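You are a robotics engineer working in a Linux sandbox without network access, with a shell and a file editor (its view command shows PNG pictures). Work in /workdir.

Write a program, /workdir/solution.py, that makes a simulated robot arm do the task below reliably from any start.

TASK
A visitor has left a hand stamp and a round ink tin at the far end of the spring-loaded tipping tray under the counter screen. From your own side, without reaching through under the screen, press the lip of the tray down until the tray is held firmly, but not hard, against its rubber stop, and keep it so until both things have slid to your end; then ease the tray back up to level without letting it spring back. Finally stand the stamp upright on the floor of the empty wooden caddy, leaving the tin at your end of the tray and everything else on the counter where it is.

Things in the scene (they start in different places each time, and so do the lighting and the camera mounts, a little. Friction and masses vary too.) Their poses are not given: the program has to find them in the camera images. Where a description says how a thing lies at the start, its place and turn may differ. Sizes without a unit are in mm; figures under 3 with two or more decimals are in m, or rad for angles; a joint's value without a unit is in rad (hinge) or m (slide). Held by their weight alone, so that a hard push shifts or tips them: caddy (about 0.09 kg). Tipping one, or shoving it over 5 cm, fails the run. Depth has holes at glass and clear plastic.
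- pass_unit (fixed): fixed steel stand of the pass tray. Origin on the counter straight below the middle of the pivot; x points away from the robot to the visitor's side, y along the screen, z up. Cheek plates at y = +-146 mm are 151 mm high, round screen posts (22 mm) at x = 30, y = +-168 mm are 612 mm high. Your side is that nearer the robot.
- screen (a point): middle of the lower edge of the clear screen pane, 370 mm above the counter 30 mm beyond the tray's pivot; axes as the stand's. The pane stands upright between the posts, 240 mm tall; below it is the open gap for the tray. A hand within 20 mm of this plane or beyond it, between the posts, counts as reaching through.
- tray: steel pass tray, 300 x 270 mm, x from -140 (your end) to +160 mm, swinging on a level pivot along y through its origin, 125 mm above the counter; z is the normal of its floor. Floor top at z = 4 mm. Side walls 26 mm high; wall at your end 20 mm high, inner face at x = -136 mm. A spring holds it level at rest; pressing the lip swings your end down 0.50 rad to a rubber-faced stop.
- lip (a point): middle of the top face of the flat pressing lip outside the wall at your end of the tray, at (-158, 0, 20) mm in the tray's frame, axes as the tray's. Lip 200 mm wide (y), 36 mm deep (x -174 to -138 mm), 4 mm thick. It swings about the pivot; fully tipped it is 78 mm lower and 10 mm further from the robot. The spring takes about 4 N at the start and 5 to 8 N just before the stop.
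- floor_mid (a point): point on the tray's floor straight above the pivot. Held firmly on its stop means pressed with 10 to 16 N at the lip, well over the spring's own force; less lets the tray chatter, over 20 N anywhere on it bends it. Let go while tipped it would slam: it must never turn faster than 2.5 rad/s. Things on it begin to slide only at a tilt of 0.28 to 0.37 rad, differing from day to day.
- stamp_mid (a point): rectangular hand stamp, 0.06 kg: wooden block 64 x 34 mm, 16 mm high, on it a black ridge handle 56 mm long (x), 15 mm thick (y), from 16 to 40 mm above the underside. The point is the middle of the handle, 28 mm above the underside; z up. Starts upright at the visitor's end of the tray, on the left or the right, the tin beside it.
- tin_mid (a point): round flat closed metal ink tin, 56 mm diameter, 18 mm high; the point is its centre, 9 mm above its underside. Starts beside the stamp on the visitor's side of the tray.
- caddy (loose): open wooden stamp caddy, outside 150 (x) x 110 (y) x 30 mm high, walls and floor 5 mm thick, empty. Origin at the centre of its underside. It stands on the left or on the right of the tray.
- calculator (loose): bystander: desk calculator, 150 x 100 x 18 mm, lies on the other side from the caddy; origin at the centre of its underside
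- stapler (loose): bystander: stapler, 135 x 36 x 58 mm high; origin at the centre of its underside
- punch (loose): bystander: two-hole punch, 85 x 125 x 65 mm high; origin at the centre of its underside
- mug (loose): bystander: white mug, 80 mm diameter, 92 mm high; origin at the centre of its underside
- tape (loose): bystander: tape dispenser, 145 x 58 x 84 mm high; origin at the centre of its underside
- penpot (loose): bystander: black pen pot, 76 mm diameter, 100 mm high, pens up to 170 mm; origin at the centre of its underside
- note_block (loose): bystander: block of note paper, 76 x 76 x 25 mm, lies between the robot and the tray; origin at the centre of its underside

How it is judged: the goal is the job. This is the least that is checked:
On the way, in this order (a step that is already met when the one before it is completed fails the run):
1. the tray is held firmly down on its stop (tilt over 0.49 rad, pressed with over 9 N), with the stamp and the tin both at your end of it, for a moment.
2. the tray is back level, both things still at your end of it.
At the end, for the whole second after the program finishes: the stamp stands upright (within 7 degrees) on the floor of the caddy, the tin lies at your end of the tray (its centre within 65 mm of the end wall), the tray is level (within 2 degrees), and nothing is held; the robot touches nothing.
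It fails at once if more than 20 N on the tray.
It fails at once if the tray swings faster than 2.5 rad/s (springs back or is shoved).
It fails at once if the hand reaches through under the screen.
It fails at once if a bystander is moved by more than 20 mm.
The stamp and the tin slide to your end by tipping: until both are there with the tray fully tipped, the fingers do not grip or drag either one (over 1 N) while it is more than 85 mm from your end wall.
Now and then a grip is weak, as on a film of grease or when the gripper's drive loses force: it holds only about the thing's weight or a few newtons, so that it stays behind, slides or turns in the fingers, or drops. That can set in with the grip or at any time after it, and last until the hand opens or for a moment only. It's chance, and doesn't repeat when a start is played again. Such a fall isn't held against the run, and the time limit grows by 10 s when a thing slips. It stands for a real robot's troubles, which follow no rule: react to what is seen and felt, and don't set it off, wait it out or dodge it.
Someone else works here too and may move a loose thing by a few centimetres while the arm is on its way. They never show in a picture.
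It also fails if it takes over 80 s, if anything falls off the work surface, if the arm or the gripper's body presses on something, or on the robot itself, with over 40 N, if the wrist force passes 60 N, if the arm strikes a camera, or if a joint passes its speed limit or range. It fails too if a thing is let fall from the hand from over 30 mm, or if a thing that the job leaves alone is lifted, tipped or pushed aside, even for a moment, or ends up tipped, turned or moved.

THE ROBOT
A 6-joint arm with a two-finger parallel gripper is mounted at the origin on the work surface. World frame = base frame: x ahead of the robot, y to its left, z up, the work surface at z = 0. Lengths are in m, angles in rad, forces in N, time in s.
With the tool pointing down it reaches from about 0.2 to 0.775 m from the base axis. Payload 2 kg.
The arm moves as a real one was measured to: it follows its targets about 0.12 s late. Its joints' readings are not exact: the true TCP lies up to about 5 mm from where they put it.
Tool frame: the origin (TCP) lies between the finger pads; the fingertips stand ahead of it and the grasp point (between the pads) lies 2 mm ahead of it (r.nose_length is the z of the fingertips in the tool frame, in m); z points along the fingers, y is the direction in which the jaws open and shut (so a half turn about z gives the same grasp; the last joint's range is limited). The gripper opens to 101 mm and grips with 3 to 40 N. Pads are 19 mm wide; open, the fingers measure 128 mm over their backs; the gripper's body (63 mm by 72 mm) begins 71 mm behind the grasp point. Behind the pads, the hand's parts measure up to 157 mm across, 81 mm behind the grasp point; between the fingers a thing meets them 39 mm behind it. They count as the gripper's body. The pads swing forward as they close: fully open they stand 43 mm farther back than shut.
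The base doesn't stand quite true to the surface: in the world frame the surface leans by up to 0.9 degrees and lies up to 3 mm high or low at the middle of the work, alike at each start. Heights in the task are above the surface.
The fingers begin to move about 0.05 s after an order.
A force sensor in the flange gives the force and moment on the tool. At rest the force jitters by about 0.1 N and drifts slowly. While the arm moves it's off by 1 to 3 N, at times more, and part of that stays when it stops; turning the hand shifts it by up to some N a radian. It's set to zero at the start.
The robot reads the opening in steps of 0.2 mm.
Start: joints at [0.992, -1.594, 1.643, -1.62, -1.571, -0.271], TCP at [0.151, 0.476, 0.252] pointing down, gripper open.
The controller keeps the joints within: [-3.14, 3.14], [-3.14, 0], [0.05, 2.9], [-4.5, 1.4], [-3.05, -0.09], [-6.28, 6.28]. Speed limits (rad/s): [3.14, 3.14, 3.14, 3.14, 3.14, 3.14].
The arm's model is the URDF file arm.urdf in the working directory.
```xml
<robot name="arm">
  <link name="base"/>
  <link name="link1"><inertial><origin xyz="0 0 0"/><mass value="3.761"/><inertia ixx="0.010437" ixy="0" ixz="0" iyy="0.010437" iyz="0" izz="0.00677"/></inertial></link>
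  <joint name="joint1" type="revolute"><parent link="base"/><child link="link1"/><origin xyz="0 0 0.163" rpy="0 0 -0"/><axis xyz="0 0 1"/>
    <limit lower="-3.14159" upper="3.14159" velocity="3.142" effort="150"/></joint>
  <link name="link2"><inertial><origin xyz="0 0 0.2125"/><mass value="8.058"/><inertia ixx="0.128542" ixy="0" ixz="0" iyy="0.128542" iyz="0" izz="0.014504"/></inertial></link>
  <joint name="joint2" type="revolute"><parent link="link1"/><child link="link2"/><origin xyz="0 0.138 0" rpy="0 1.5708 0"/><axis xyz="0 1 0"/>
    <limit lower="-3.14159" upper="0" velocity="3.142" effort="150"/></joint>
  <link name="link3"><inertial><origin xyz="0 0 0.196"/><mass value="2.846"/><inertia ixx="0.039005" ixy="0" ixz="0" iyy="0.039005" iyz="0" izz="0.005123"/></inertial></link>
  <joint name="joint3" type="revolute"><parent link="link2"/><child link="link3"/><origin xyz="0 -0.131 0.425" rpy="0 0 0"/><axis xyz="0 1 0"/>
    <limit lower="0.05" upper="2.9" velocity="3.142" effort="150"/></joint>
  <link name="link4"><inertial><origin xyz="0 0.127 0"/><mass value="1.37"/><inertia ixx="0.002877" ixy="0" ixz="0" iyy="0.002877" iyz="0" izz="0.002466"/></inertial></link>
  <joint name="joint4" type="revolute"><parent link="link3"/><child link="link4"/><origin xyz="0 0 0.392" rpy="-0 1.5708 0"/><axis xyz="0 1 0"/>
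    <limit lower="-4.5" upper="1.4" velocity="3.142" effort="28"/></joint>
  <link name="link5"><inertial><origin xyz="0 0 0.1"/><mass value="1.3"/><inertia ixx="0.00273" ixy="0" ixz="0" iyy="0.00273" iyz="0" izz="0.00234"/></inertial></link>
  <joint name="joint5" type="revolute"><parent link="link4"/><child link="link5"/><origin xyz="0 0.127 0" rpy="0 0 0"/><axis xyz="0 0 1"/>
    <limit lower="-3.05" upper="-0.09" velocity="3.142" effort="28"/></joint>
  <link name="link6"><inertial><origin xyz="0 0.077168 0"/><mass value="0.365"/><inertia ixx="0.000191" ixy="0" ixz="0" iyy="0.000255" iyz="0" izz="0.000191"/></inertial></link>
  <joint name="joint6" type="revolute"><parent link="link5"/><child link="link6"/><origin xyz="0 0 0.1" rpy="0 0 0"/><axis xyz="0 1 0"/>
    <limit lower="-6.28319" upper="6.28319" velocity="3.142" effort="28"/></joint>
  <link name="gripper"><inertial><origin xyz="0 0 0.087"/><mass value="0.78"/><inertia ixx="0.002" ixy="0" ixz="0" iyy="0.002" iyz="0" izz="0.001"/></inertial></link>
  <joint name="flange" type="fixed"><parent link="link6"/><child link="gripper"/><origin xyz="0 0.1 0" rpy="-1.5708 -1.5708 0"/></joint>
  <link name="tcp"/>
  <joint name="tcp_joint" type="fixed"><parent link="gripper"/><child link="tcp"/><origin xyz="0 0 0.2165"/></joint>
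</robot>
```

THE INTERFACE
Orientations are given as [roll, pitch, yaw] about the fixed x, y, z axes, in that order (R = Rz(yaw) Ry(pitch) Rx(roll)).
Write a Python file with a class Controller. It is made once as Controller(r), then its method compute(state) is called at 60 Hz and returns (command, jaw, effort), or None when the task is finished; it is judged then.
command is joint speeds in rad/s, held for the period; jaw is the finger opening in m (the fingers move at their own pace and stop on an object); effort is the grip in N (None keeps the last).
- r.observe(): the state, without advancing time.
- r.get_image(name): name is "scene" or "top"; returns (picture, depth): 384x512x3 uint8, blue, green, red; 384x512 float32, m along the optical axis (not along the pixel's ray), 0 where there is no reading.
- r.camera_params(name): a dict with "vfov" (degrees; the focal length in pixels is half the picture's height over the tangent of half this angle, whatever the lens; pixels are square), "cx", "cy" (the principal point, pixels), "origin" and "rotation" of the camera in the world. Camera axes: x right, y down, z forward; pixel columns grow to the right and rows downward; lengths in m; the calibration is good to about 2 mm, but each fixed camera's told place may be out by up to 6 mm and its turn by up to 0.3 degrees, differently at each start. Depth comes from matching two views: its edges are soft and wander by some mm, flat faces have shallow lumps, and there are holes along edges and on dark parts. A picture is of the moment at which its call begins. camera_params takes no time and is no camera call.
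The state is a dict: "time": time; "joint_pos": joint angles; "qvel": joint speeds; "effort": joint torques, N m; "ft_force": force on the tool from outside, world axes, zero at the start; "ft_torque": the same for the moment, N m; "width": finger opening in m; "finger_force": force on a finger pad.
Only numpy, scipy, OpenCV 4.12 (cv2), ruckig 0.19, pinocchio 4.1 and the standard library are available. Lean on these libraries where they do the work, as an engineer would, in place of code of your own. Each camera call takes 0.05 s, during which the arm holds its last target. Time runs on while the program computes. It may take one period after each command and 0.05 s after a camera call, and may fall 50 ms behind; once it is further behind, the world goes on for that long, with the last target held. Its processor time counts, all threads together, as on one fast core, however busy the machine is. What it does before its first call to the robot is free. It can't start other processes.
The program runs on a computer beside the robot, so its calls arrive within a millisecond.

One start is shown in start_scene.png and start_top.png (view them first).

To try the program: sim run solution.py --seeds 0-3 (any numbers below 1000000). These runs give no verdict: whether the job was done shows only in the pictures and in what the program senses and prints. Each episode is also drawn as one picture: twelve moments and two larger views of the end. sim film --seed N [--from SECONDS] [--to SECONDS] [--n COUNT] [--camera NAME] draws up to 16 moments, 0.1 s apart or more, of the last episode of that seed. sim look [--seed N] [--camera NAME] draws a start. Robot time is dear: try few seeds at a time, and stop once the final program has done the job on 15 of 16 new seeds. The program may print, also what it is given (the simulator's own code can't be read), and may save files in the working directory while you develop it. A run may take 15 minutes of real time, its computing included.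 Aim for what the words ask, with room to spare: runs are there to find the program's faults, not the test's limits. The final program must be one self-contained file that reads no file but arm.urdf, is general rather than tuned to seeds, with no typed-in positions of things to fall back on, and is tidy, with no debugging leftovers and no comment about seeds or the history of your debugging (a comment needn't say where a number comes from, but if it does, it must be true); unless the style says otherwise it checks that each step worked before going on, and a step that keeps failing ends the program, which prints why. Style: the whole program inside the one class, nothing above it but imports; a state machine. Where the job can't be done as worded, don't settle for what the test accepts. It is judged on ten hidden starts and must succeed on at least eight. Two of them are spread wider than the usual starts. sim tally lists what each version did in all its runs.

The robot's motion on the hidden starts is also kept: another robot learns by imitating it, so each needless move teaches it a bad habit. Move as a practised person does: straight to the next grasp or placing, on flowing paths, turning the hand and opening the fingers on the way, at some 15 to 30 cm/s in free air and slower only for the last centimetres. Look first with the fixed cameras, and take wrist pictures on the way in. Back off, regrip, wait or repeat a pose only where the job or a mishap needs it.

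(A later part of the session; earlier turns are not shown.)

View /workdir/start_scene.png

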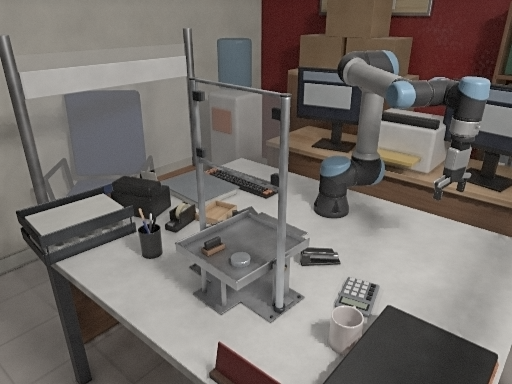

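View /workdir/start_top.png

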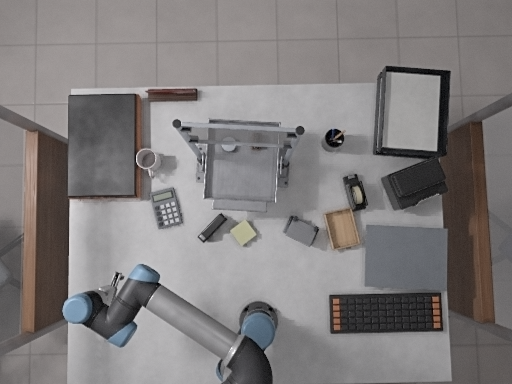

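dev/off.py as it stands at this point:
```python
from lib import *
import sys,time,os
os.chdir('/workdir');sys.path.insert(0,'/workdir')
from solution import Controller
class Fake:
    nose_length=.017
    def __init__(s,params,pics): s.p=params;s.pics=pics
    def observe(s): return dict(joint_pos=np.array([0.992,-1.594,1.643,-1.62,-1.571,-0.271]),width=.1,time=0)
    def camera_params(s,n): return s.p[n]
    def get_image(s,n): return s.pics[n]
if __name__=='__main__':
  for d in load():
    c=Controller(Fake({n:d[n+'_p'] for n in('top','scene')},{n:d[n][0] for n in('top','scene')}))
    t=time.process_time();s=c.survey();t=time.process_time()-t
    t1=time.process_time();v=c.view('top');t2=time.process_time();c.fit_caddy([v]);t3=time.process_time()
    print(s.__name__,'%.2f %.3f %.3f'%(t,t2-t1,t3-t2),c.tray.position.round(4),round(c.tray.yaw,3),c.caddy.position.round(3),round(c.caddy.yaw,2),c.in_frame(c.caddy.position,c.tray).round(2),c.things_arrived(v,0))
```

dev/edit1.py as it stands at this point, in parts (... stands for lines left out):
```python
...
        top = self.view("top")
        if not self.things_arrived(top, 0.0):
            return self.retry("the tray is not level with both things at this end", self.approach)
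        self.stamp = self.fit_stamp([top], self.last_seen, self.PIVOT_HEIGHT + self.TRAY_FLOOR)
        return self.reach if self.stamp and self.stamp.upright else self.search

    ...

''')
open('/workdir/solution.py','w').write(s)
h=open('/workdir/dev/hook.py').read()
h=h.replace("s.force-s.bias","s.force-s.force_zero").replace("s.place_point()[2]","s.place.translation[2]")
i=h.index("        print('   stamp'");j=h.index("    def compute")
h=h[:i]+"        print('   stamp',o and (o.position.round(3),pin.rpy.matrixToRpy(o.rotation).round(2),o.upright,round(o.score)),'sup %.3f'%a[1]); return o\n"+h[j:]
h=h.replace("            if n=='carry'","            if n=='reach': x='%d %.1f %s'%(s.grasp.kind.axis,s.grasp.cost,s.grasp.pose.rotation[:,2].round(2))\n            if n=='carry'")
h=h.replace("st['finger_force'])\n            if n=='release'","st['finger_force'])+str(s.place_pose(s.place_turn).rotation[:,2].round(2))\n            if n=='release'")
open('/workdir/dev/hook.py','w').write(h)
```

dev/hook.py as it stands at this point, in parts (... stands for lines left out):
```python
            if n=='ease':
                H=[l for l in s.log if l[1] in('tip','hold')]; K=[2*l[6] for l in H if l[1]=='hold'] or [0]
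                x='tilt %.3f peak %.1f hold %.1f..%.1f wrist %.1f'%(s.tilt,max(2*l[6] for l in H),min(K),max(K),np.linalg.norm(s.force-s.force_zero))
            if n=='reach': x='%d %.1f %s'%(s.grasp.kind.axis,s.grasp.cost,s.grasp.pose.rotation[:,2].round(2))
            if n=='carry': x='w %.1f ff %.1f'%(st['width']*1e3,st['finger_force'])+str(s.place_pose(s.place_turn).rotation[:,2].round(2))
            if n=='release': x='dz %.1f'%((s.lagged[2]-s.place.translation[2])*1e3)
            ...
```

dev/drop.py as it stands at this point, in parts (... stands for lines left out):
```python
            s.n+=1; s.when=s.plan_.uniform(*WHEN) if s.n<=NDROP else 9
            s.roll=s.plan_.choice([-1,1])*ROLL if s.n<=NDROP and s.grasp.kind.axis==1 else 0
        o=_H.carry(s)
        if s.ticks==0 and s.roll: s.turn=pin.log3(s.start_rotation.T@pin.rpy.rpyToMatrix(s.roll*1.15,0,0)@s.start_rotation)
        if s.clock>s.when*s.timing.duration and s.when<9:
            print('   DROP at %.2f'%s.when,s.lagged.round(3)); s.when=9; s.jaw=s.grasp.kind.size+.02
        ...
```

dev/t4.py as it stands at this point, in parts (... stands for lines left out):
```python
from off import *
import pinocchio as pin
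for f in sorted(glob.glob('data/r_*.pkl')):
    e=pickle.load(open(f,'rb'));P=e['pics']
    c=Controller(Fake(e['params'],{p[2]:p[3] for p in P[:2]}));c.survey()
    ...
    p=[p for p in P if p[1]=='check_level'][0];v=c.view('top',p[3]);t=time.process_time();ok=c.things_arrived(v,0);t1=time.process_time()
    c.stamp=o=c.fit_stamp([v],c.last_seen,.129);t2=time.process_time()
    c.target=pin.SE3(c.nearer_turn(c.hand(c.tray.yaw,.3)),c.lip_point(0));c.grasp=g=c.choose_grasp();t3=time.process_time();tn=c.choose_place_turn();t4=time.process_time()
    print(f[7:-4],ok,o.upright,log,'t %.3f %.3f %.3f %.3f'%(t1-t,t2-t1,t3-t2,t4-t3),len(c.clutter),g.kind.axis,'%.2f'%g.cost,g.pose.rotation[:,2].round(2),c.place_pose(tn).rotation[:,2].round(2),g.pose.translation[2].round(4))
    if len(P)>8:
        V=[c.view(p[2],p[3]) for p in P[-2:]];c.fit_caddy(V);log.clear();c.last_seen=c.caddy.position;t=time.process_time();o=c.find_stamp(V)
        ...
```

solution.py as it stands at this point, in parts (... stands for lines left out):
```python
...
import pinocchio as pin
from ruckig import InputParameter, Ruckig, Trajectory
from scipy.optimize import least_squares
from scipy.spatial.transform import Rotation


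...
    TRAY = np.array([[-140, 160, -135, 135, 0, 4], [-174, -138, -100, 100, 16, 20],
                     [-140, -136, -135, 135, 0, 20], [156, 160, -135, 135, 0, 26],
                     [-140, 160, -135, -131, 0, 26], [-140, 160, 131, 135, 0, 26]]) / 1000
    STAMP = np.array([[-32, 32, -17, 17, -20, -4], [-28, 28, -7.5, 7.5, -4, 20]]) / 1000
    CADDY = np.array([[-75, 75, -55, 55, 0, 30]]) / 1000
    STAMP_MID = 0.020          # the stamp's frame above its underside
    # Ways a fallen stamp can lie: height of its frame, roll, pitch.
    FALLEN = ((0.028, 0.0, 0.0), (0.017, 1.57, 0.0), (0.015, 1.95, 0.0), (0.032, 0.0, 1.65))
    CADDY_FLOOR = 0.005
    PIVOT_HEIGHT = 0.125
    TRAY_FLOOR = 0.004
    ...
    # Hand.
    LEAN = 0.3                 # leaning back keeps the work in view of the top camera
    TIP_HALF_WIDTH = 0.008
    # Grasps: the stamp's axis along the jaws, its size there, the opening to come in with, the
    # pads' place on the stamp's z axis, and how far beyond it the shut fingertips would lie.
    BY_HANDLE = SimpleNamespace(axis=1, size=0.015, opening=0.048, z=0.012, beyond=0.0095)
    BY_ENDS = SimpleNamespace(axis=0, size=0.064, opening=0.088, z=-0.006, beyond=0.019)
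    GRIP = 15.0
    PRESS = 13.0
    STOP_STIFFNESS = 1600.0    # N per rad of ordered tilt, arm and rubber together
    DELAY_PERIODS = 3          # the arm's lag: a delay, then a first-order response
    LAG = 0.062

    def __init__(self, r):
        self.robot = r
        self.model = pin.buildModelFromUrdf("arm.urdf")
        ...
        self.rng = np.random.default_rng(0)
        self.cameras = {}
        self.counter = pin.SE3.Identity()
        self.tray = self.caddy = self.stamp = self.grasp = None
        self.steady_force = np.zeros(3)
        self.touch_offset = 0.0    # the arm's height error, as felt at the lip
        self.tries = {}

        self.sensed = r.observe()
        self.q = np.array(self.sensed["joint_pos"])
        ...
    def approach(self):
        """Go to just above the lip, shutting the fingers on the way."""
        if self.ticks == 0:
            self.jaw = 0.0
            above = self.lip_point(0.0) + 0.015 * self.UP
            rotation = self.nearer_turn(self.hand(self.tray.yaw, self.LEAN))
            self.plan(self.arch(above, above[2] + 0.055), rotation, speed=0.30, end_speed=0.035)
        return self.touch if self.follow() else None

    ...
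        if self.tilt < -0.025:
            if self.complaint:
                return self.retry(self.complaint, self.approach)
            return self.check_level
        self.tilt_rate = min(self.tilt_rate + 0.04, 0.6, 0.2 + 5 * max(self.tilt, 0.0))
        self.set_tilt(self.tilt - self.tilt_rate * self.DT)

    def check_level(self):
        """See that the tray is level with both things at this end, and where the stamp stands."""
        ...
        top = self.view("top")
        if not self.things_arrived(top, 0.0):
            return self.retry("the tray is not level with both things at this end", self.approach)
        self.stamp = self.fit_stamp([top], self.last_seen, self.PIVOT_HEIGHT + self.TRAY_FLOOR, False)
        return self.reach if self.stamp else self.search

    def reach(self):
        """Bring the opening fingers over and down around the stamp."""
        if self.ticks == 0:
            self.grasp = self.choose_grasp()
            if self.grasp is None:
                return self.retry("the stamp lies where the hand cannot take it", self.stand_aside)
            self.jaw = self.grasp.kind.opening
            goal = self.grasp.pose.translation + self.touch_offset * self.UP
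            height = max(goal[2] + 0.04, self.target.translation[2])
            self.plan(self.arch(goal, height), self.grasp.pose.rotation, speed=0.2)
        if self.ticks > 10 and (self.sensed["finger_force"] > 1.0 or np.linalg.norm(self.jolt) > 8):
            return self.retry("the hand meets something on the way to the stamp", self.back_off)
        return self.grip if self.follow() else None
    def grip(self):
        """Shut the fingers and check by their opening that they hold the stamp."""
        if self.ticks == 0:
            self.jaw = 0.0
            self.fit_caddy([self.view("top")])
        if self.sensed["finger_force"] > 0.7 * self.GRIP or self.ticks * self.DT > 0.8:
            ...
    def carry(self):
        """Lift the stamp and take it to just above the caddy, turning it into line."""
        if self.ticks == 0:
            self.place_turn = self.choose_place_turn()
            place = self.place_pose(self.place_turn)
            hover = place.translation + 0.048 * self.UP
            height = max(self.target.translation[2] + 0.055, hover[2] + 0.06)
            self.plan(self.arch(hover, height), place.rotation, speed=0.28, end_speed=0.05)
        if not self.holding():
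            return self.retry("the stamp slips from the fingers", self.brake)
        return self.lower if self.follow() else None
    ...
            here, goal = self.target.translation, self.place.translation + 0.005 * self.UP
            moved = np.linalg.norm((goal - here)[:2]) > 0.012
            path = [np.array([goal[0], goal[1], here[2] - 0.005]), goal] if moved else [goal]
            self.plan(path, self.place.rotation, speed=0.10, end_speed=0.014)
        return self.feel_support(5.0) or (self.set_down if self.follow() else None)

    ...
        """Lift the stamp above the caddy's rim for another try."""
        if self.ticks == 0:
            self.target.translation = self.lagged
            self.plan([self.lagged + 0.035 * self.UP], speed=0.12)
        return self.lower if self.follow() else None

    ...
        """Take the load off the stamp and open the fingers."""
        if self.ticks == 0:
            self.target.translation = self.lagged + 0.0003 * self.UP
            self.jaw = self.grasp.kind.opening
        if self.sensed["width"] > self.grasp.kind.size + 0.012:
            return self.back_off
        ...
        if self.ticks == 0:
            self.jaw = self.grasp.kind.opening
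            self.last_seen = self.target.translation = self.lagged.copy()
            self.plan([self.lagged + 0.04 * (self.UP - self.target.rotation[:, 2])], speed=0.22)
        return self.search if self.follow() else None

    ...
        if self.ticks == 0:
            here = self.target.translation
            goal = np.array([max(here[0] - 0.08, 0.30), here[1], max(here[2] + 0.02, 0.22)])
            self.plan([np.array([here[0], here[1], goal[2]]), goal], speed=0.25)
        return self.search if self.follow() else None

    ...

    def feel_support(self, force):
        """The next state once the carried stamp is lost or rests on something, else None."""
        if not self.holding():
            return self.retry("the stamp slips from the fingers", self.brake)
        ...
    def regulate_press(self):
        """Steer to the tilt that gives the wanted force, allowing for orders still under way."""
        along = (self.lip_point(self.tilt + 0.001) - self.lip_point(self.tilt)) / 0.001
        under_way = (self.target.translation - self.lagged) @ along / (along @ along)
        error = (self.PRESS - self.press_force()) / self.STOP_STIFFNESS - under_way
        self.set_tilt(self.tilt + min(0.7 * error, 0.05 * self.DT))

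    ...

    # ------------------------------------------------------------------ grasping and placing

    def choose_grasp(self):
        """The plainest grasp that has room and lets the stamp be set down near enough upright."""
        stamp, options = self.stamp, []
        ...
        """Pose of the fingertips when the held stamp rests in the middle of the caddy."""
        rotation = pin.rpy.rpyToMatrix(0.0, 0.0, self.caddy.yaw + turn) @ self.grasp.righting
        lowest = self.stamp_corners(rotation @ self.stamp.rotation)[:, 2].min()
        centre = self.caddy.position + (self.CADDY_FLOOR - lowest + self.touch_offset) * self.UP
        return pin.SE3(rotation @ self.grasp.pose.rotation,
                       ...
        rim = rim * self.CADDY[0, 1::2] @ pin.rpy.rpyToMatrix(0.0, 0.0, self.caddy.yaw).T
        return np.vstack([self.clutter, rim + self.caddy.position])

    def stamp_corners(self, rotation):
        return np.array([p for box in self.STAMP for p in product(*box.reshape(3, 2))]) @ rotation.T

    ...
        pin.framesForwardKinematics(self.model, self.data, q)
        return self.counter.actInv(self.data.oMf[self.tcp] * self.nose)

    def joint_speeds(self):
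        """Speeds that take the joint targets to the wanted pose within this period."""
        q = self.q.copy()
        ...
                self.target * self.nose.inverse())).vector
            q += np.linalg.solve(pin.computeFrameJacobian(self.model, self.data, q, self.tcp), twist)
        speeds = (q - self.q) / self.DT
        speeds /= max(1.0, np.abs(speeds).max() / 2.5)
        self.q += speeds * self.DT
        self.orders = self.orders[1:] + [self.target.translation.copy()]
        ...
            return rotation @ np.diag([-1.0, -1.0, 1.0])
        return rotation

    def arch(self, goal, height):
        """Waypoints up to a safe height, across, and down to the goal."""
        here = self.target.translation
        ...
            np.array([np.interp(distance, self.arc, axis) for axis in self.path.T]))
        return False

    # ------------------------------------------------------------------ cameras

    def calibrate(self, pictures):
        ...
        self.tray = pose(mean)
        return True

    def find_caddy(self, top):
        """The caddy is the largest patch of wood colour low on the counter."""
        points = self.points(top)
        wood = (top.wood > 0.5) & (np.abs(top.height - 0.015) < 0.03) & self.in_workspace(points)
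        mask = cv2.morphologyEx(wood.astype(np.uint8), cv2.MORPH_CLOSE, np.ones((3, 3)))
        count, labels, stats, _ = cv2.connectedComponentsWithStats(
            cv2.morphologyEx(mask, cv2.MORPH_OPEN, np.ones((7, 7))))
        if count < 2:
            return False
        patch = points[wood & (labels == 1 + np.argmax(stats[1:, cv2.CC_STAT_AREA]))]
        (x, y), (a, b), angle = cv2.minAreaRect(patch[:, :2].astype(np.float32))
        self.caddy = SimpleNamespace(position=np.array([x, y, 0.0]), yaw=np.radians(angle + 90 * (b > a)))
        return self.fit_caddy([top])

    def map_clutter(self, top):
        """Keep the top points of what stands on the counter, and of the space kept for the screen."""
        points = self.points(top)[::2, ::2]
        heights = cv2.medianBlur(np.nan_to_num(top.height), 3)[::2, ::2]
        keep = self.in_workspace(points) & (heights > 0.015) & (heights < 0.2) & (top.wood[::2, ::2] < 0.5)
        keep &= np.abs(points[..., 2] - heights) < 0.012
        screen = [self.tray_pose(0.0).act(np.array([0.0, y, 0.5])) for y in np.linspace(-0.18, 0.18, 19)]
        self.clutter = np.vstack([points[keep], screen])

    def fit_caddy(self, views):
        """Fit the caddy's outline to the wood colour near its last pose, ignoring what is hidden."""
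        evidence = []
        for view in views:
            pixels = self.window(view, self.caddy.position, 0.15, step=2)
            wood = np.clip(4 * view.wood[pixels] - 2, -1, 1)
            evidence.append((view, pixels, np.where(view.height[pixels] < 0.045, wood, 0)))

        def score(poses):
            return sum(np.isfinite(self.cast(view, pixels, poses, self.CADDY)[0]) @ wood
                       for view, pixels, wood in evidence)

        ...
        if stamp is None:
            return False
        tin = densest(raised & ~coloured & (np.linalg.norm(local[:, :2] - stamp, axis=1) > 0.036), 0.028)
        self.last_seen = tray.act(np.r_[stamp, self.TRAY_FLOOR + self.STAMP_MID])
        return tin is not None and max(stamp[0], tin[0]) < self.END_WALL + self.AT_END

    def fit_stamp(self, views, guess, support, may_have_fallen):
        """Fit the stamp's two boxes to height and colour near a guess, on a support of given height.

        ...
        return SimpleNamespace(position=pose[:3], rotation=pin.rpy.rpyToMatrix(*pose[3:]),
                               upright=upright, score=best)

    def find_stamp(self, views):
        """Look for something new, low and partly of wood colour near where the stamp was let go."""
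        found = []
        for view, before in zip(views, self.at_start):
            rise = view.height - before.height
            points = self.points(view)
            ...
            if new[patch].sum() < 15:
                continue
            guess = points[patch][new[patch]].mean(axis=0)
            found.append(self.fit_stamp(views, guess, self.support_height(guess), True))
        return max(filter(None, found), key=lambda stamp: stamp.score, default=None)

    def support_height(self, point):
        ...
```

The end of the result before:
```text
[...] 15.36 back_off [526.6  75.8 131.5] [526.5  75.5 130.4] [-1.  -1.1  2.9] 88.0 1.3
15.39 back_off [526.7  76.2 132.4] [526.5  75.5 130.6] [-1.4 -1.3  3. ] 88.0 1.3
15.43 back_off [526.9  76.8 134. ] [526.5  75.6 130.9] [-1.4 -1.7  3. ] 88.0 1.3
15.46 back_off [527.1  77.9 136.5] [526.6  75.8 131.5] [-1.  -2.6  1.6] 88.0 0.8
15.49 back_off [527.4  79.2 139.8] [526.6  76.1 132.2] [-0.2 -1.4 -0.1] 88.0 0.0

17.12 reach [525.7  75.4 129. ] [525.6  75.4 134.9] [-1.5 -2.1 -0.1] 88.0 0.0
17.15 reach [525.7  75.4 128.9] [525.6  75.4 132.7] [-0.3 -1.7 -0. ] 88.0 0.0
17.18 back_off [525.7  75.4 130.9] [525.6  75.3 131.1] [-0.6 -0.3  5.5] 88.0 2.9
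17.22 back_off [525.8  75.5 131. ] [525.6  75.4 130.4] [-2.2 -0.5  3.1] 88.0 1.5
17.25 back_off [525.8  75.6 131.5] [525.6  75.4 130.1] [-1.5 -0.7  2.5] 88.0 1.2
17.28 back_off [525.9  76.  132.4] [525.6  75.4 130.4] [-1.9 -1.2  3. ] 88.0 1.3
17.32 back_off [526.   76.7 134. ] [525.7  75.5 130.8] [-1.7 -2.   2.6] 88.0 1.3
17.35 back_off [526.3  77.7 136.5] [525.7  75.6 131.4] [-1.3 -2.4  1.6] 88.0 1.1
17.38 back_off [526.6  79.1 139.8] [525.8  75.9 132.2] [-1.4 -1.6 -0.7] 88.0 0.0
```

```bash
cd /workdir; cat > dev/edit2.py <<'E'
s=open('/workdir/solution.py').read()
def rep(a,b):
    global s
    assert s.count(a)==1,(s.count(a),a); s=s.replace(a,b)
def between(a,b,new):
    global s
    i=s.index(a); j=s.index(b,i) if b else len(s); s=s[:i]+new+s[j:]
between("    STAMP = np.array","    CADDY = ",'''    STAMP = np.array([[-32, 32, -17, 17, -19, -4],        # block, handle, rubber
                      [-28, 28, -7.5, 7.5, -4, 20], [-30, 30, -15, 15, -20, -19]]) / 1000
''')
between("    # Ways a fallen","    CADDY_FLOOR",'''    # Ways the stamp can rest when not upright: height of its frame, roll, pitch.
    FALLEN = ((0.0143, 1.95, 0.0), (0.017, 1.57, 0.0), (0.030, 0.0, 1.73), (0.020, np.pi, 0.0))
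''')
between("    # Grasps:","    GRIP = ",'''    # Grasps: the stamp's axis along the jaws, its size there, the opening to come in with, the
    # pads' place on the stamp's z axis, and how far beyond it the shut fingertips would lie.
    GRASPS = (SimpleNamespace(axis=1, size=0.015, opening=0.048, z=0.012, beyond=0.0095, cost=0.0),
              SimpleNamespace(axis=0, size=0.064, opening=0.086, z=-0.006, beyond=0.018, cost=1.0),
              SimpleNamespace(axis=2, size=0.041, opening=0.068, z=0.0, beyond=0.011, cost=1.5))
    # Balls around the forearm and wrist: joint, centre in its frame, radius.
    ARM = ((3, (0, 0, 0.2), 0.05), (3, (0, 0, 0.3), 0.05), (4, (0, 0, 0), 0.065), (4, (0, 0.06, 0), 0.05),
           (5, (0, 0, 0), 0.065), (6, (0, 0, 0), 0.065), (6, (0, 0.07, 0), 0.045),
           (6, (0, 0.12, 0), 0.045), (6, (0, 0.17, 0), 0.045), (6, (0, 0.21, 0), 0.04))
    JOINT_RANGE = np.array([[-3.14, -3.14, 0.05, -4.5, -3.05, -6.28], [3.14, 0, 2.9, 1.4, -0.09, 6.28]])
''')
rep("self.stamp = self.grasp = None","self.stamp = self.tin = self.grasp = None")
rep('''self.plan(self.arch(above, above[2] + 0.055), rotation, speed=0.30, end_speed=0.035)''',
    '''self.start(self.arch(above, rotation, above[2] + 0.055), speed=0.30, end_speed=0.035)''')
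rep('''self.PIVOT_HEIGHT + self.TRAY_FLOOR, False)''','''self.PIVOT_HEIGHT + self.TRAY_FLOOR)''')
between("            self.grasp = self.choose_grasp()","        if self.ticks > 10 and (",'''            grasp = self.choose_grasp(self.stamp)
            if grasp.cost > 12:
                return self.retry("the stamp lies where the hand cannot take it", self.stand_aside)
            self.grasp, self.jaw = grasp, grasp.kind.opening
            self.start(grasp.route, speed=0.2)
''')
between("            self.place_turn = self.choose_place_turn()","        if not self.holding():",'''            self.place_turn = self.choose_place_turn()
            self.start(self.carry_route(self.place_turn), speed=0.28, end_speed=0.05)
''')
rep("self.plan(path, self.place.rotation, speed=0.10, end_speed=0.014)","self.start(self.route(path, self.place.rotation), speed=0.10, end_speed=0.014)")
rep("self.plan([self.lagged + 0.035 * self.UP], speed=0.12)","self.start(self.route([self.lagged + 0.035 * self.UP]), speed=0.12)")
rep("self.plan([self.lagged + 0.04 * (self.UP - self.target.rotation[:, 2])], speed=0.22)",
"""away = 0.04 * (self.UP - self.target.rotation[:, 2])
            self.start(self.route([self.lagged + away]), speed=0.22)""")
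rep("self.plan([np.array([here[0], here[1], goal[2]]), goal], speed=0.25)","self.start(self.route([np.array([here[0], here[1], goal[2]]), goal]), speed=0.25)")
rep('''            self.jaw = self.grasp.kind.opening
        if self.sensed["width"] >''','''            self.jaw = self.grasp.kind.opening
            self.set_upright = self.grasp.rights
        if self.sensed["width"] >''')
rep('''            self.jaw = 0.0
            self.fit_caddy''','''            self.jaw, self.set_upright = 0.0, False
            self.fit_caddy''')
rep('''        self.tries = {}
''','''        self.set_upright = False   # whether the stamp was last let go standing on its support
        self.tries = {}
''')
rep('''            self.jaw = self.grasp.kind.opening
            self.last_seen = self.target''','''            self.jaw = self.grasp.kind.opening
            self.last_seen = self.target''')
between("    def choose_grasp(self)","    def stamp_corners",'''    def choose_grasp(self, stamp, righting_only=False):
        """The plainest grasp that has room.

        A fallen stamp is taken with the hand leaning one way and set down with it leaning the
        other. Where there is no room for that, it is first moved to the caddy as it lies.
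        """
        options = []
        for kind, side, lean in product(self.GRASPS, (-1, 1), (0.0, self.LEAN, 0.55, 0.8)):
            across = stamp.rotation[:, kind.axis]
            heading = np.arctan2(across[1], across[0]) + side * np.pi / 2
            forward = np.array([np.cos(heading), np.sin(heading), 0.0])
            upright_lean = lean - np.arctan2(-stamp.rotation[:, 2] @ forward, stamp.rotation[2, 2])
            place_lean = np.clip(upright_lean, -0.7, 0.7)
            askew = abs(upright_lean - place_lean)
            rights = askew < 0.55 and kind.axis != 2
            if abs(across[2]) > 0.7 or (righting_only and not rights):
                continue
            rotation = self.nearer_turn(self.hand(heading, lean))
            pads = stamp.position + kind.z * stamp.rotation[:, 2]
            pose = pin.SE3(rotation, pads + kind.beyond * rotation[:, 2])
            options.append(SimpleNamespace(
                kind=kind, pose=pose, rights=rights,
                reorient=self.hand(0.0, place_lean if rights else lean) @ self.hand(heading, lean).T,
                cost=(kind.cost + abs(lean - self.LEAN) + 2 * abs(across[2]) + self.turn_cost(rotation)
                      + (3 * askew if rights else 6.0))))

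        best = SimpleNamespace(cost=np.inf)
        for option in sorted(options, key=lambda option: option.cost):
            if option.cost >= best.cost:
                break
            goal = option.pose.translation + self.touch_offset * self.UP
            option.route = self.arch(goal, option.pose.rotation, max(goal[2] + 0.04, self.lagged[2]))
            option.cost += self.crowding(self.poses_along(option.route), option.kind.opening)
            best = min(best, option, key=lambda option: option.cost)
        return best

    def placed_stamp(self, turn):
        """The held stamp as it will rest in the middle of the caddy."""
        yaw = pin.rpy.rpyToMatrix(0.0, 0.0, self.caddy.yaw + turn)
        rotation = yaw @ self.grasp.reorient @ self.stamp.rotation
        height = self.CADDY_FLOOR - self.stamp_corners(rotation)[:, 2].min()
        return SimpleNamespace(position=self.caddy.position + height * self.UP, rotation=rotation)

    def place_pose(self, turn):
        """Pose of the fingertips when the held stamp rests in the middle of the caddy."""
        placed = self.placed_stamp(turn)
        in_hand = pin.SE3(self.stamp.rotation, self.stamp.position).actInv(self.grasp.pose)
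        return pin.SE3(placed.rotation, placed.position + self.touch_offset * self.UP) * in_hand

    def carry_route(self, turn):
        place = self.place_pose(turn)
        hover = place.translation + 0.048 * self.UP
        return self.arch(hover, place.rotation, max(self.target.translation[2] + 0.055, hover[2] + 0.06))

    def choose_place_turn(self):
        """The hand's heading relative to the caddy: the stamp lengthwise in it if there is room."""
        def plainness(turn):
            lengthwise = self.placed_stamp(turn).rotation[:2, 0] @ [np.cos(self.caddy.yaw), np.sin(self.caddy.yaw)]
            return self.turn_cost(self.place_pose(turn).rotation) + 1 - abs(lengthwise)

        best_turn, best_cost = 0.0, np.inf
        for turn in sorted(np.arange(4) * np.pi / 2, key=plainness):
            cost = plainness(turn)
            if cost >= best_cost:
                break
            poses = self.poses_along(self.carry_route(turn))[1:] + [self.place_pose(turn)]
            cost += self.crowding(poses, self.grasp.kind.size + 0.015)
            if not self.grasp.rights:
                cost += min(self.choose_grasp(self.placed_stamp(turn), righting_only=True).cost, 20)
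            if cost < best_cost:
                best_turn, best_cost = turn, cost
        return best_turn

    def turn_cost(self, rotation):
        return 0.3 * np.linalg.norm(pin.log3(self.target.rotation.T @ rotation))

    def crowding(self, poses, opening):
        """By how many mm the hand and arm lack room at the worst of these successive poses."""
        half = opening / 2
        set_back = 0.055 - np.sqrt(0.055 ** 2 - (half + 0.0035) ** 2)    # the pads swing on links
        fingers = np.array([[0, side * y, z, radius] for side in (-1, 1) for y, z, radius in (
            (half + 0.005, -0.009 - set_back, 0.009), (half + 0.008, -0.030 - set_back, 0.011),
            (half + 0.015, -0.053 - set_back, 0.015), (half / 2 + 0.02, -0.085 - set_back / 2, 0.018))]
            + [[0, 0, -0.1, 0.03]])
        radii = np.r_[fingers[:, 3], [radius for _, _, radius in self.ARM]] + 0.004
        obstacles = self.obstacles()
        q, worst = self.q, 0.0
        for pose in poses:
            q = self.inverse_kinematics(pose, q, rounds=6)
            missed = np.linalg.norm(pin.log6(self.tip_pose(q).actInv(pose)).vector) > 1e-3
            if missed or np.any(q < self.JOINT_RANGE[0] + 0.15) or np.any(q > self.JOINT_RANGE[1] - 0.15):
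                return 100.0
            centres = np.vstack([fingers[:, :3] @ pose.rotation.T + pose.translation] + [
                self.counter.actInv(self.data.oMi[joint].act(np.array(centre, float)))
                for joint, centre, _ in self.ARM])
            near = obstacles[obstacles[:, 2] > (centres[:, 2] - radii).min()]
            above = np.maximum(centres[:, 2:] - near[:, 2], 0)
            distances = np.sqrt((cdist(centres[:, :2], near[:, :2], "sqeuclidean") + above ** 2).min(axis=1))
            worst = max(worst, (radii - distances).max())
        return 1000 * worst

    def obstacles(self):
        """Tops of all that is to be kept clear of; each point stands for the column below it."""
        along = np.linspace(-1, 1, 21)
        rim = np.array([p for a, b in product(along, (-1, 1)) for p in ([a, b, 1], [b, a, 1])])
        rim = rim * self.CADDY[0, 1::2] @ pin.rpy.rpyToMatrix(0.0, 0.0, self.caddy.yaw).T
        tin = [[r * np.cos(a), r * np.sin(a), 0.018] for r in (0.012, 0.028) for a in np.pi * along]
        return np.vstack([self.clutter, self.caddy.position + rim, self.tin + tin])

''')
rep("from scipy.spatial.transform","from scipy.spatial.distance import cdist\nfrom scipy.spatial.transform")
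between("    def joint_speeds","        speeds /= max",'''    def inverse_kinematics(self, pose, q, rounds):
        tcp_pose = pose * self.nose.inverse()
        for _ in range(rounds):
            twist = pin.log6((self.tip_pose(q) * self.nose.inverse()).actInv(tcp_pose)).vector
            step = np.linalg.solve(pin.computeFrameJacobian(self.model, self.data, q, self.tcp), twist)
            q = q + step / max(1.0, np.abs(step).max() / 0.6)
        return q

    def joint_speeds(self):
        """Speeds that take the joint targets to the wanted pose within this period."""
        speeds = (self.inverse_kinematics(self.target, self.q, rounds=3) - self.q) / self.DT
''')
between("    def arch(self","    # ------------------------------------------------------------------ cameras",'''    def arch(self, goal, rotation, height):
        """A route up to a safe height, across, and down; higher if the hand has far to turn."""
        here = self.target.translation
        if np.linalg.norm(pin.log3(self.target.rotation.T @ rotation)) > 0.8:
            height = max(height, 0.21)
        waypoints = [np.array([goal[0], goal[1], height]), goal]
        if here[2] < height - 0.005:
            waypoints.insert(0, np.array([here[0], here[1], height]))
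        return self.route(waypoints, rotation)

    def route(self, waypoints, rotation=None):
        """A path with rounded corners; the hand turns between its straight first and last parts."""
        points = np.array([self.target.translation, *waypoints])
        u = np.linspace(0, 1, 25)[:, None]
        path = [points[:1]]
        for i in range(1, len(points) - 1):
            ends = []
            for j in (i - 1, i + 1):
                leg = points[j] - points[i]
                share = 0.7 if j in (0, len(points) - 1) else 0.5
                ends.append(points[i] + leg * min(share, 0.10 / max(np.linalg.norm(leg), 1e-6)))
            path.append((1 - u) ** 2 * ends[0] + 2 * u * (1 - u) * points[i] + u ** 2 * ends[1])
        path = np.vstack(path + [points[-1:]])
        arc = np.r_[0, np.cumsum(np.linalg.norm(np.diff(path, axis=0), axis=1))]
        first = self.target.rotation.copy()
        return SimpleNamespace(
            path=path, arc=arc, first=first,
            turn=np.zeros(3) if rotation is None else pin.log3(first.T @ rotation),
            turning=(arc[1] if len(points) > 3 else 0.0, arc[-2] if len(points) > 2 else arc[-1]))

    @staticmethod
    def pose_at(route, distance):
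        share = np.interp(distance, route.turning, (0.0, 1.0))
        return pin.SE3(route.first @ pin.exp3(route.turn * share ** 2 * (3 - 2 * share)),
                       np.array([np.interp(distance, route.arc, axis) for axis in route.path.T]))

    def poses_along(self, route):
        return [self.pose_at(route, distance) for distance in np.linspace(0, route.arc[-1], 10)[1:]]

    def start(self, route, speed, end_speed=0.0):
        """Time a route with limited jerk, from the present speed along it."""
        angle = np.linalg.norm(route.turn)
        if angle > 0.05:
            speed = min(speed, max(1.1 * (route.turning[1] - route.turning[0]) / angle, 0.02))
        direction = (route.path[1] - route.path[0]) / max(route.arc[1], 1e-6)
        present_speed = (self.orders[-1] - self.orders[-2]) @ direction / self.DT
        limits = InputParameter(1)
        limits.current_position, limits.target_position = [0.0], [route.arc[-1]]
        limits.current_velocity = [float(np.clip(present_speed, 0.0, speed))]
        limits.target_velocity = [min(end_speed, speed)]
        limits.max_velocity, limits.max_acceleration, limits.max_jerk = [speed], [0.8], [6.0]
        self.under_way, self.timing, self.clock = route, Trajectory(1), 0.0
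        Ruckig(1).calculate(limits, self.timing)

    def follow(self):
        """Advance one period along the route; True once it has been run through."""
        if self.clock >= self.timing.duration:
            return True
        self.clock += self.DT
        self.target = self.pose_at(self.under_way, self.timing.at_time(self.clock)[0][0])
        return False

''')
rep('''under_way = (self.target.translation - self.lagged) @ along / (along @ along)
        error = (self.PRESS - self.press_force()) / self.STOP_STIFFNESS - under_way''','''pending = (self.target.translation - self.lagged) @ along / (along @ along)
        error = (self.PRESS - self.press_force()) / self.STOP_STIFFNESS - pending''')
between("    def find_caddy","    def fit_caddy",'''    def find_caddy(self, top):
        """The caddy is the largest broad patch of wood colour low on the counter."""
        points = self.points(top)
        wood = (top.wood > 0.25) & (np.abs(top.height - 0.015) < 0.03) & self.in_workspace(points)
        mask = cv2.morphologyEx(wood.astype(np.uint8), cv2.MORPH_CLOSE, np.ones((3, 3)))
        count, labels, stats, _ = cv2.connectedComponentsWithStats(
            cv2.morphologyEx(mask, cv2.MORPH_OPEN, np.ones((11, 11))))
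        if count < 2:
            return False
        patch = wood & (labels == 1 + np.argmax(stats[1:, cv2.CC_STAT_AREA]))
        (x, y), (a, b), angle = cv2.minAreaRect(points[patch][:, :2].astype(np.float32))
        self.caddy = SimpleNamespace(position=np.array([x, y, 0.0]), yaw=np.radians(angle + 90 * (b > a)))
        self.caddy_wood = float(np.median(top.wood[patch]))
        return self.fit_caddy([top])

    def map_clutter(self, top):
        """Keep the top points of what stands on the counter, the tray's walls, and the screen's space."""
        points = self.points(top)[::2, ::2]
        heights = cv2.medianBlur(np.nan_to_num(top.height), 3)[::2, ::2]
        keep = self.in_workspace(points) & (heights > 0.015) & (heights < 0.2)
        keep &= np.abs(points[..., 2] - heights) < 0.012
        keep &= np.any(np.abs(self.in_frame(points, self.caddy)[..., :2]) > [0.085, 0.065], axis=2)
        keep &= np.any(np.abs(self.in_frame(points, self.tray)[..., :2]) > [0.14, 0.135], axis=2)
        along = np.linspace(-1, 1, 37)
        tray = ([[0.14 * a, side * 0.133, 0.026] for a in along for side in (-1, 1)]
                + [[self.END_WALL, 0.135 * a, 0.02] for a in along]
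                + [[0.14 * a, 0.135 * b, 0.0] for a in along[::2] for b in along[::2]]
                + [[0.008, 0.18 * a, 0.5] for a in along])
        pose = self.tray_pose(0.0)
        self.clutter = np.vstack([np.dstack([points[..., :2], heights])[keep],
                                  tray @ pose.rotation.T + pose.translation])

''')
rep("np.clip(4 * view.wood[pixels] - 2, -1, 1)","np.clip(4 * view.wood[pixels] / self.caddy_wood - 2, -1, 1)")
rep('''        self.last_seen = tray.act(np.r_[stamp, self.TRAY_FLOOR + self.STAMP_MID])
        return tin is not None and max(stamp[0], tin[0]) < self.END_WALL + self.AT_END''','''        if tin is None:
            return False
        self.last_seen = tray.act(np.r_[stamp, self.TRAY_FLOOR + self.STAMP_MID])
        self.tin = tray.act(np.r_[tin, self.TRAY_FLOOR])
        return max(stamp[0], tin[0]) < self.END_WALL + self.AT_END''')
between("    def fit_stamp","    def find_stamp",'''    def fit_stamp(self, views, guess, support, margin=None):
        """Fit the stamp's boxes to height and colour near a guess, on a support of given height.

        Given a margin, fallen and leaning poses are tried too; they must fit better by that share.
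        """
        evidence = []
        for view in views:
            pixels = self.window(view, guess, 0.06)
            wood, brightness = view.wood[pixels], view.brightness[pixels]
            dark = np.clip(3 - 4 * brightness / np.median(brightness), -0.5, 0.5)
            wooden = np.clip((wood - np.median(wood) - 0.15) / 0.2, -1, 1)
            if np.median(wood) > 0.5 * self.caddy_wood:    # in the caddy, colour says little
                wooden = np.maximum(wooden, dark / 2)
            evidence.append((view, pixels, view.height[pixels], wooden, dark))

        def score(poses):
            total = 0
            for view, pixels, seen, wooden, dark in evidence:
                depths = self.cast(view, pixels, poses, self.STAMP)
                depth = np.min(depths, axis=0)
                height = view.camera.origin[2] + depth * view.camera.rays[pixels][:, 2]
                shape = np.nan_to_num(np.abs(seen - support) - np.abs(seen - height), neginf=0) / 0.012
                gain = shape + np.where(depth == depths[0], wooden, dark)
                total += np.where(np.isfinite(depth) & ~(seen > height + 0.02), gain, 0).sum(axis=1)
            return total

        def settle(height, roll, pitch, play=0.0):
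            starts = np.array([[guess[0], guess[1], support + height, roll, pitch, yaw]
                               for yaw in np.linspace(0, 2 * np.pi, 24, endpoint=False)])
            spread = [0.007, 0.007, 0.02 * play, play, play, 0.2]
            return self.maximise(score, starts[np.argmax(score(starts))], spread, rounds=12 if play else 7)

        pose, best = settle(self.STAMP_MID, 0.0, 0.0)
        if margin is not None:
            best *= 1 + margin
            for rest, play in [(rest, 0.0) for rest in self.FALLEN] + [((0.03, 0, 0), 0.3), ((0.02, 1.7, 0), 0.3)]:
                other, value = settle(*rest, play)
                value /= 1.15 if play else 1.0
                if value > best and np.cos(other[3]) * np.cos(other[4]) < np.cos(0.25):
                    pose, best = other, value
        if best < 60:
            return None
        return SimpleNamespace(position=pose[:3], rotation=pin.rpy.rpyToMatrix(*pose[3:]),
                               upright=not pose[3:5].any(), score=best)

''')
rep('''            found.append(self.fit_stamp(views, guess, self.support_height(guess), True))
        return max(filter(None, found), key=lambda stamp: stamp.score, default=None)''','''            if all(np.linalg.norm(guess - other) > 0.02 for other in guesses):
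                guesses.append(guess)
        margin = 0.2 if self.set_upright else 0.03
        found = [self.fit_stamp(views, guess, self.support_height(guess), margin) for guess in guesses]
        return max(filter(None, found), key=lambda stamp: stamp.score, default=None)''')
rep("        found = []\n","        guesses = []\n")
open('/workdir/solution.py','w').write(s)
h=open('/workdir/dev/hook.py').read()
h=h.replace("""'%d %.1f %s'%(s.grasp.kind.axis,s.grasp.cost""","""'%d %s %.1f %s'%(s.grasp.kind.axis,s.grasp.rights,s.grasp.cost""")
open('/workdir/dev/hook.py','w').write(h)
d=open('/workdir/dev/drop.py').read()
d=d.replace("s.turn=pin.log3(s.start_rotation.T@pin.rpy.rpyToMatrix(s.roll*1.15,0,0)@s.start_rotation)","s.under_way.turn=pin.log3(s.under_way.first.T@pin.rpy.rpyToMatrix(s.roll*1.15,0,0)@s.under_way.first)")
open('/workdir/dev/drop.py','w').write(d)
E
python dev/edit2.py; cd dev; cat > t4.py <<'E'
from off import *
import pinocchio as pin
for f in sorted(glob.glob('data/r_*.pkl'))+(sorted(glob.glob('data/old/r_*.pkl')) if len(sys.argv)<2 else []):
    e=pickle.load(open(f,'rb'));P=e['pics']
    c=Controller(Fake(e['params'],{p[2]:p[3] for p in P[:2]}));assert c.survey()==c.approach
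    log=[];om=c.maximise
    def m(*a,**k):
        o=om(*a,**k);log.append('%d'%o[1]+('(%.2f)'%np.arccos(np.cos(o[0][3])*np.cos(o[0][4])) if a[2][3] else ''));return o
    c.maximise=m
    def at(t):
        l=min(e['log'],key=lambda l:abs(l[0]-t));c.q=l[7].copy();c.target=c.tip_pose(c.q);c.lagged=c.target.translation.copy()
    p=[p for p in P if p[1]=='check_level'][0];at(p[0]);v=c.view('top',p[3]);t=time.process_time();ok=c.things_arrived(v,0);t1=time.process_time()
    c.stamp=o=c.fit_stamp([v],c.last_seen,.129);t2=time.process_time()
    c.grasp=g=c.choose_grasp(o);t3=time.process_time();c.target=g.pose.copy();c.q=c.inverse_kinematics(g.pose,c.q,8);tn=c.choose_place_turn();t4=time.process_time()
    print(f[5:-4],ok,log,'t %.3f %.3f %.3f %.3f'%(t1-t,t2-t1,t3-t2,t4-t3),g.kind.axis,'%.2f'%g.cost,g.pose.rotation[:,2].round(2),c.place_pose(tn).rotation[:,2].round(2),c.crowding(c.poses_along(c.carry_route(tn))[1:]+[c.place_pose(tn)],.03),c.caddy.position[:2].round(3))
    for i,p in enumerate(P):
      if p[1] in('grip','lower') and p[2]=='top': c.fit_caddy([c.view('top',p[3])])
      if p[1]=='search' and p[2]=='top':
        at(p[0]);V=[c.view(p[2],p[3]) for p in P[i:i+2]];c.fit_caddy(V)
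        for VV in (V,V[:1]):
          log.clear();c.last_seen=c.lagged-[0,0,0];t=time.process_time();o=c.find_stamp(VV)
          x=''
          if o and not c.stands_in_caddy(o) and len(VV)>1: g=c.choose_grasp(o);x=(g.kind.axis,bool(g.rights),round(float(g.cost),1),g.pose.rotation[:,2].round(2))
          print('     ',len(VV),o and o.upright,o and c.stands_in_caddy(o),' '.join(log),'%.2f'%(time.process_time()-t),x)
E
OMP_NUM_THREADS=1 OPENBLAS_NUM_THREADS=1 python t4.py
```

```text
r_594_-2 True ['323'] t 0.003 0.012 0.004 0.006 1 0.05 [ 0.29 -0.05 -0.96] [ 0.3   0.02 -0.96] 0.0 [0.431 0.392]
      2 False False 637 875 747 35 325 677(0.23) 881(1.99) 0.26 (0, False, 7.4, array([ 0.03, -0.29, -0.96]))
      1 False False 292 346 309 87 168 294(0.05) 356(2.05) 0.09 
      2 False False 622 873 727 -17 296 656(0.31) 885(2.00) 0.21 (0, False, 7.1, array([-0.03,  0.29, -0.96]))
      1 False False 292 371 330 73 166 293(0.07) 377(2.01) 0.09 
      2 False False 589 847 704 -6 274 619(0.23) 849(1.96) 0.24 (0, False, 7.1, array([-0.02,  0.29, -0.96]))
      1 False False 259 330 290 58 118 262(0.04) 339(2.08) 0.08 
      2 False False 581 832 677 19 262 619(0.29) 843(1.93) 0.26 (0, False, 7.1, array([-0.02,  0.29, -0.96]))
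      1 False False 246 308 263 21 96 249(0.18) 324(2.01) 0.08 
      2 False False 556 807 661 -2 242 596(0.20) 819(1.94) 0.24 (0, False, 7.2, array([-0.02,  0.29, -0.96]))
      1 False False 256 319 273 49 121 263(0.04) 336(2.05) 0.09 
r_599_29 True ['328'] t 0.003 0.012 0.003 0.005 1 0.03 [ 0.29  0.02 -0.96] [ 0.29  0.03 -0.96] 0.0 [0.474 0.398]
      2 True True 614 498 388 -4 168 659(0.01) 555(2.12) 600 472 365 -34 134 621(0.05) 527(2.12) 0.50 
      1 True True 163 108 94 76 73 169(0.10) 139(2.12) 0.09 
r_616_56 True ['319'] t 0.003 0.011 0.003 0.004 1 0.07 [ 0.28 -0.1  -0.96] [ 0.3   0.01 -0.96] 0.0 [ 0.488 -0.258]
      2 True False 573 309 384 95 257 589(0.13) 474(0.86) 0.24 (1, True, 0.0, array([ 0.29, -0.07, -0.96]))
      1 True False 125 59 119 51 80 125(0.62) 130(1.32) 0.10 
      2 False False 524 839 691 81 362 559(0.19) 719(1.78) 0.27 (0, True, 5.3, array([-0.14, -0.7 , -0.7 ]))
      1 False False 287 340 314 49 116 303(0.16) 351(2.00) 0.10 
      2 False False 548 812 720 271 396 569(0.26) 673(1.75) 0.26 (0, True, 5.1, array([-0.14, -0.7 , -0.7 ]))
      1 False False 263 352 277 52 106 286(0.28) 370(2.02) 0.10 
      2 False False 543 834 731 306 437 593(0.50) 843(1.98) 0.28 (0, True, 5.5, array([-0.14, -0.7 , -0.7 ]))
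      1 False False 280 377 295 75 142 317(0.43) 390(2.01) 0.11 
      2 True True 265 244 202 66 131 277(0.13) 264(2.17) 263 230 190 2 122 275(0.12) 254(2.16) 0.35 
      1 True True 230 179 141 44 101 233(0.12) 217(2.23) 0.08 
old/r_574_158 True ['298'] t 0.003 0.010 0.003 0.004 1 0.03 [ 0.29  0.05 -0.96] [ 0.29  0.05 -0.96] 0.0 [ 0.564 -0.313]
      2 True True 493 408 326 80 275 506(0.06) 439(2.11) 0.17 
      1 True True 237 195 152 63 177 244(0.07) 236(2.15) 0.08 
old/r_580_58 True ['342'] t 0.003 0.010 0.003 0.003 1 0.08 [ 0.29  0.06 -0.96] [ 0.28 -0.09 -0.96] 0.0 [0.365 0.312]
      2 True True 644 525 392 -39 148 691(0.02) 579(2.22) 0.24 
      1 True True 205 156 121 -23 61 234(0.11) 209(2.20) 0.09 
old/r_591_-45 True ['379'] t 0.003 0.013 0.004 0.003 1 0.01 [ 0.29 -0.04 -0.96] [ 0.3   0.01 -0.96] 0.0 [0.523 0.27 ]
old/r_597_-102 True ['265'] t 0.004 0.014 0.004 0.004 1 0.02 [ 0.3  -0.01 -0.96] [ 0.29  0.03 -0.96] 0.0 [0.378 0.411]
      2 True True 635 513 334 -56 174 655(0.02) 571(2.15) 0.26 
      1 True True 231 206 158 -8 133 236(0.10) 222(2.15) 0.09 
old/r_606_25 True ['350'] t 0.004 0.015 0.004 0.004 1 0.03 [ 0.3   0.   -0.96] [ 0.29 -0.03 -0.96] 0.0 [ 0.448 -0.293]
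old/r_609_-93 True ['321'] t 0.003 0.011 0.003 0.003 1 0.02 [ 0.29 -0.06 -0.96] [ 0.29  0.03 -0.96] 0.0 [0.371 0.245]
      2 True True 626 496 372 67 273 639(0.01) 549(2.18) 0.24 
      1 True True 263 208 175 49 151 272(0.21) 241(2.13) 0.10 
old/r_609_28 True ['324'] t 0.002 0.010 0.003 0.003 1 0.02 [ 0.3  -0.   -0.96] [ 0.3   0.   -0.96] 0.0 [ 0.392 -0.301]
      2 True True 382 390 320 41 243 393(0.09) 418(2.15) 390 366 296 -16 234 374(0.31) 396(2.17) 0.30 
      1 True True 251 213 165 22 150 258(0.19) 239(2.18) 0.07 
old/r_609_83 True ['241'] t 0.003 0.009 0.003 0.003 1 0.02 [ 0.29 -0.04 -0.96] [ 0.29  0.04 -0.96] 0.0 [ 0.409 -0.319]
      2 True True 248 178 117 9 62 262(0.06) 224(2.14) 0 0 0 0 0 0(0.20) 0(1.65) 0.23 
      1 True True 193 142 94 -26 66 205(0.08) 197(2.13) 0.07 
old/r_613_121 True ['354'] t 0.003 0.012 0.004 0.003 1 0.02 [ 0.3  -0.02 -0.96] [ 0.3  -0.01 -0.96] 0.0 [ 0.48  -0.316]
      2 True True 446 392 324 -38 189 504(0.10) 426(2.04) 0.17 
      1 True True 173 147 111 -37 64 185(0.04) 181(2.11) 0.08 
old/r_616_-10 True ['367'] t 0.003 0.011 0.003 0.003 1 0.07 [ 0.28 -0.08 -0.96] [ 0.3   0.   -0.96] 0.0 [0.501 0.31 ]
      2 True True 641 531 385 2 237 669(0.02) 588(2.25) 0.18 
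      1 True True 222 199 163 65 150 233(0.13) 211(2.06) 0.08 
old/r_617_81 True ['367'] t 0.003 0.010 0.003 0.003 1 0.02 [ 0.29  0.05 -0.96] [ 0.29 -0.06 -0.96] 0.0 [ 0.498 -0.287]
old/r_621_34 True ['358'] t 0.002 0.010 0.003 0.004 1 0.01 [ 0.3  -0.01 -0.96] [ 0.28 -0.09 -0.96] 0.0 [0.384 0.302]
      2 True True 533 480 356 -26 113 621(0.07) 560(2.27) 0.24 
      1 True True 230 159 118 17 59 242(0.12) 217(2.26) 0.08 
old/r_622_-33 True ['319'] t 0.004 0.011 0.003 0.003 1 0.02 [ 0.29  0.04 -0.96] [ 0.29 -0.04 -0.96] 0.0 [0.348 0.356]
      2 True True 639 525 374 32 249 675(0.07) 596(2.20) 0.25 
      1 True True 265 223 157 52 159 271(0.09) 248(2.20) 0.09 
old/r_623_84 True ['336'] t 0.003 0.011 0.003 0.003 1 0.02 [ 0.3  -0.   -0.96] [ 0.3   0.   -0.96] 0.0 [0.404 0.274]
      2 True True 720 576 425 64 289 728(0.03) 640(2.27) 0.24 
      1 True True 283 228 189 85 187 281(0.07) 243(2.10) 0.10 
old/r_627_-34 True ['332'] t 0.005 0.011 0.003 0.003 1 0.01 [ 0.29  0.03 -0.96] [ 0.29  0.07 -0.96] 0.0 [ 0.505 -0.344]
      2 True True 216 180 137 -56 136 221(0.14) 215(2.24) 0 0 0 0 0 0(0.20) 0(1.65) 0.29 
      1 True True 197 142 141 36 118 201(0.14) 198(2.05) 0.08 
old/r_634_63 True ['308'] t 0.002 0.009 0.003 0.003 1 0.05 [ 0.29  0.07 -0.96] [ 0.29 -0.06 -0.96] 0.0 [0.339 0.424]
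```

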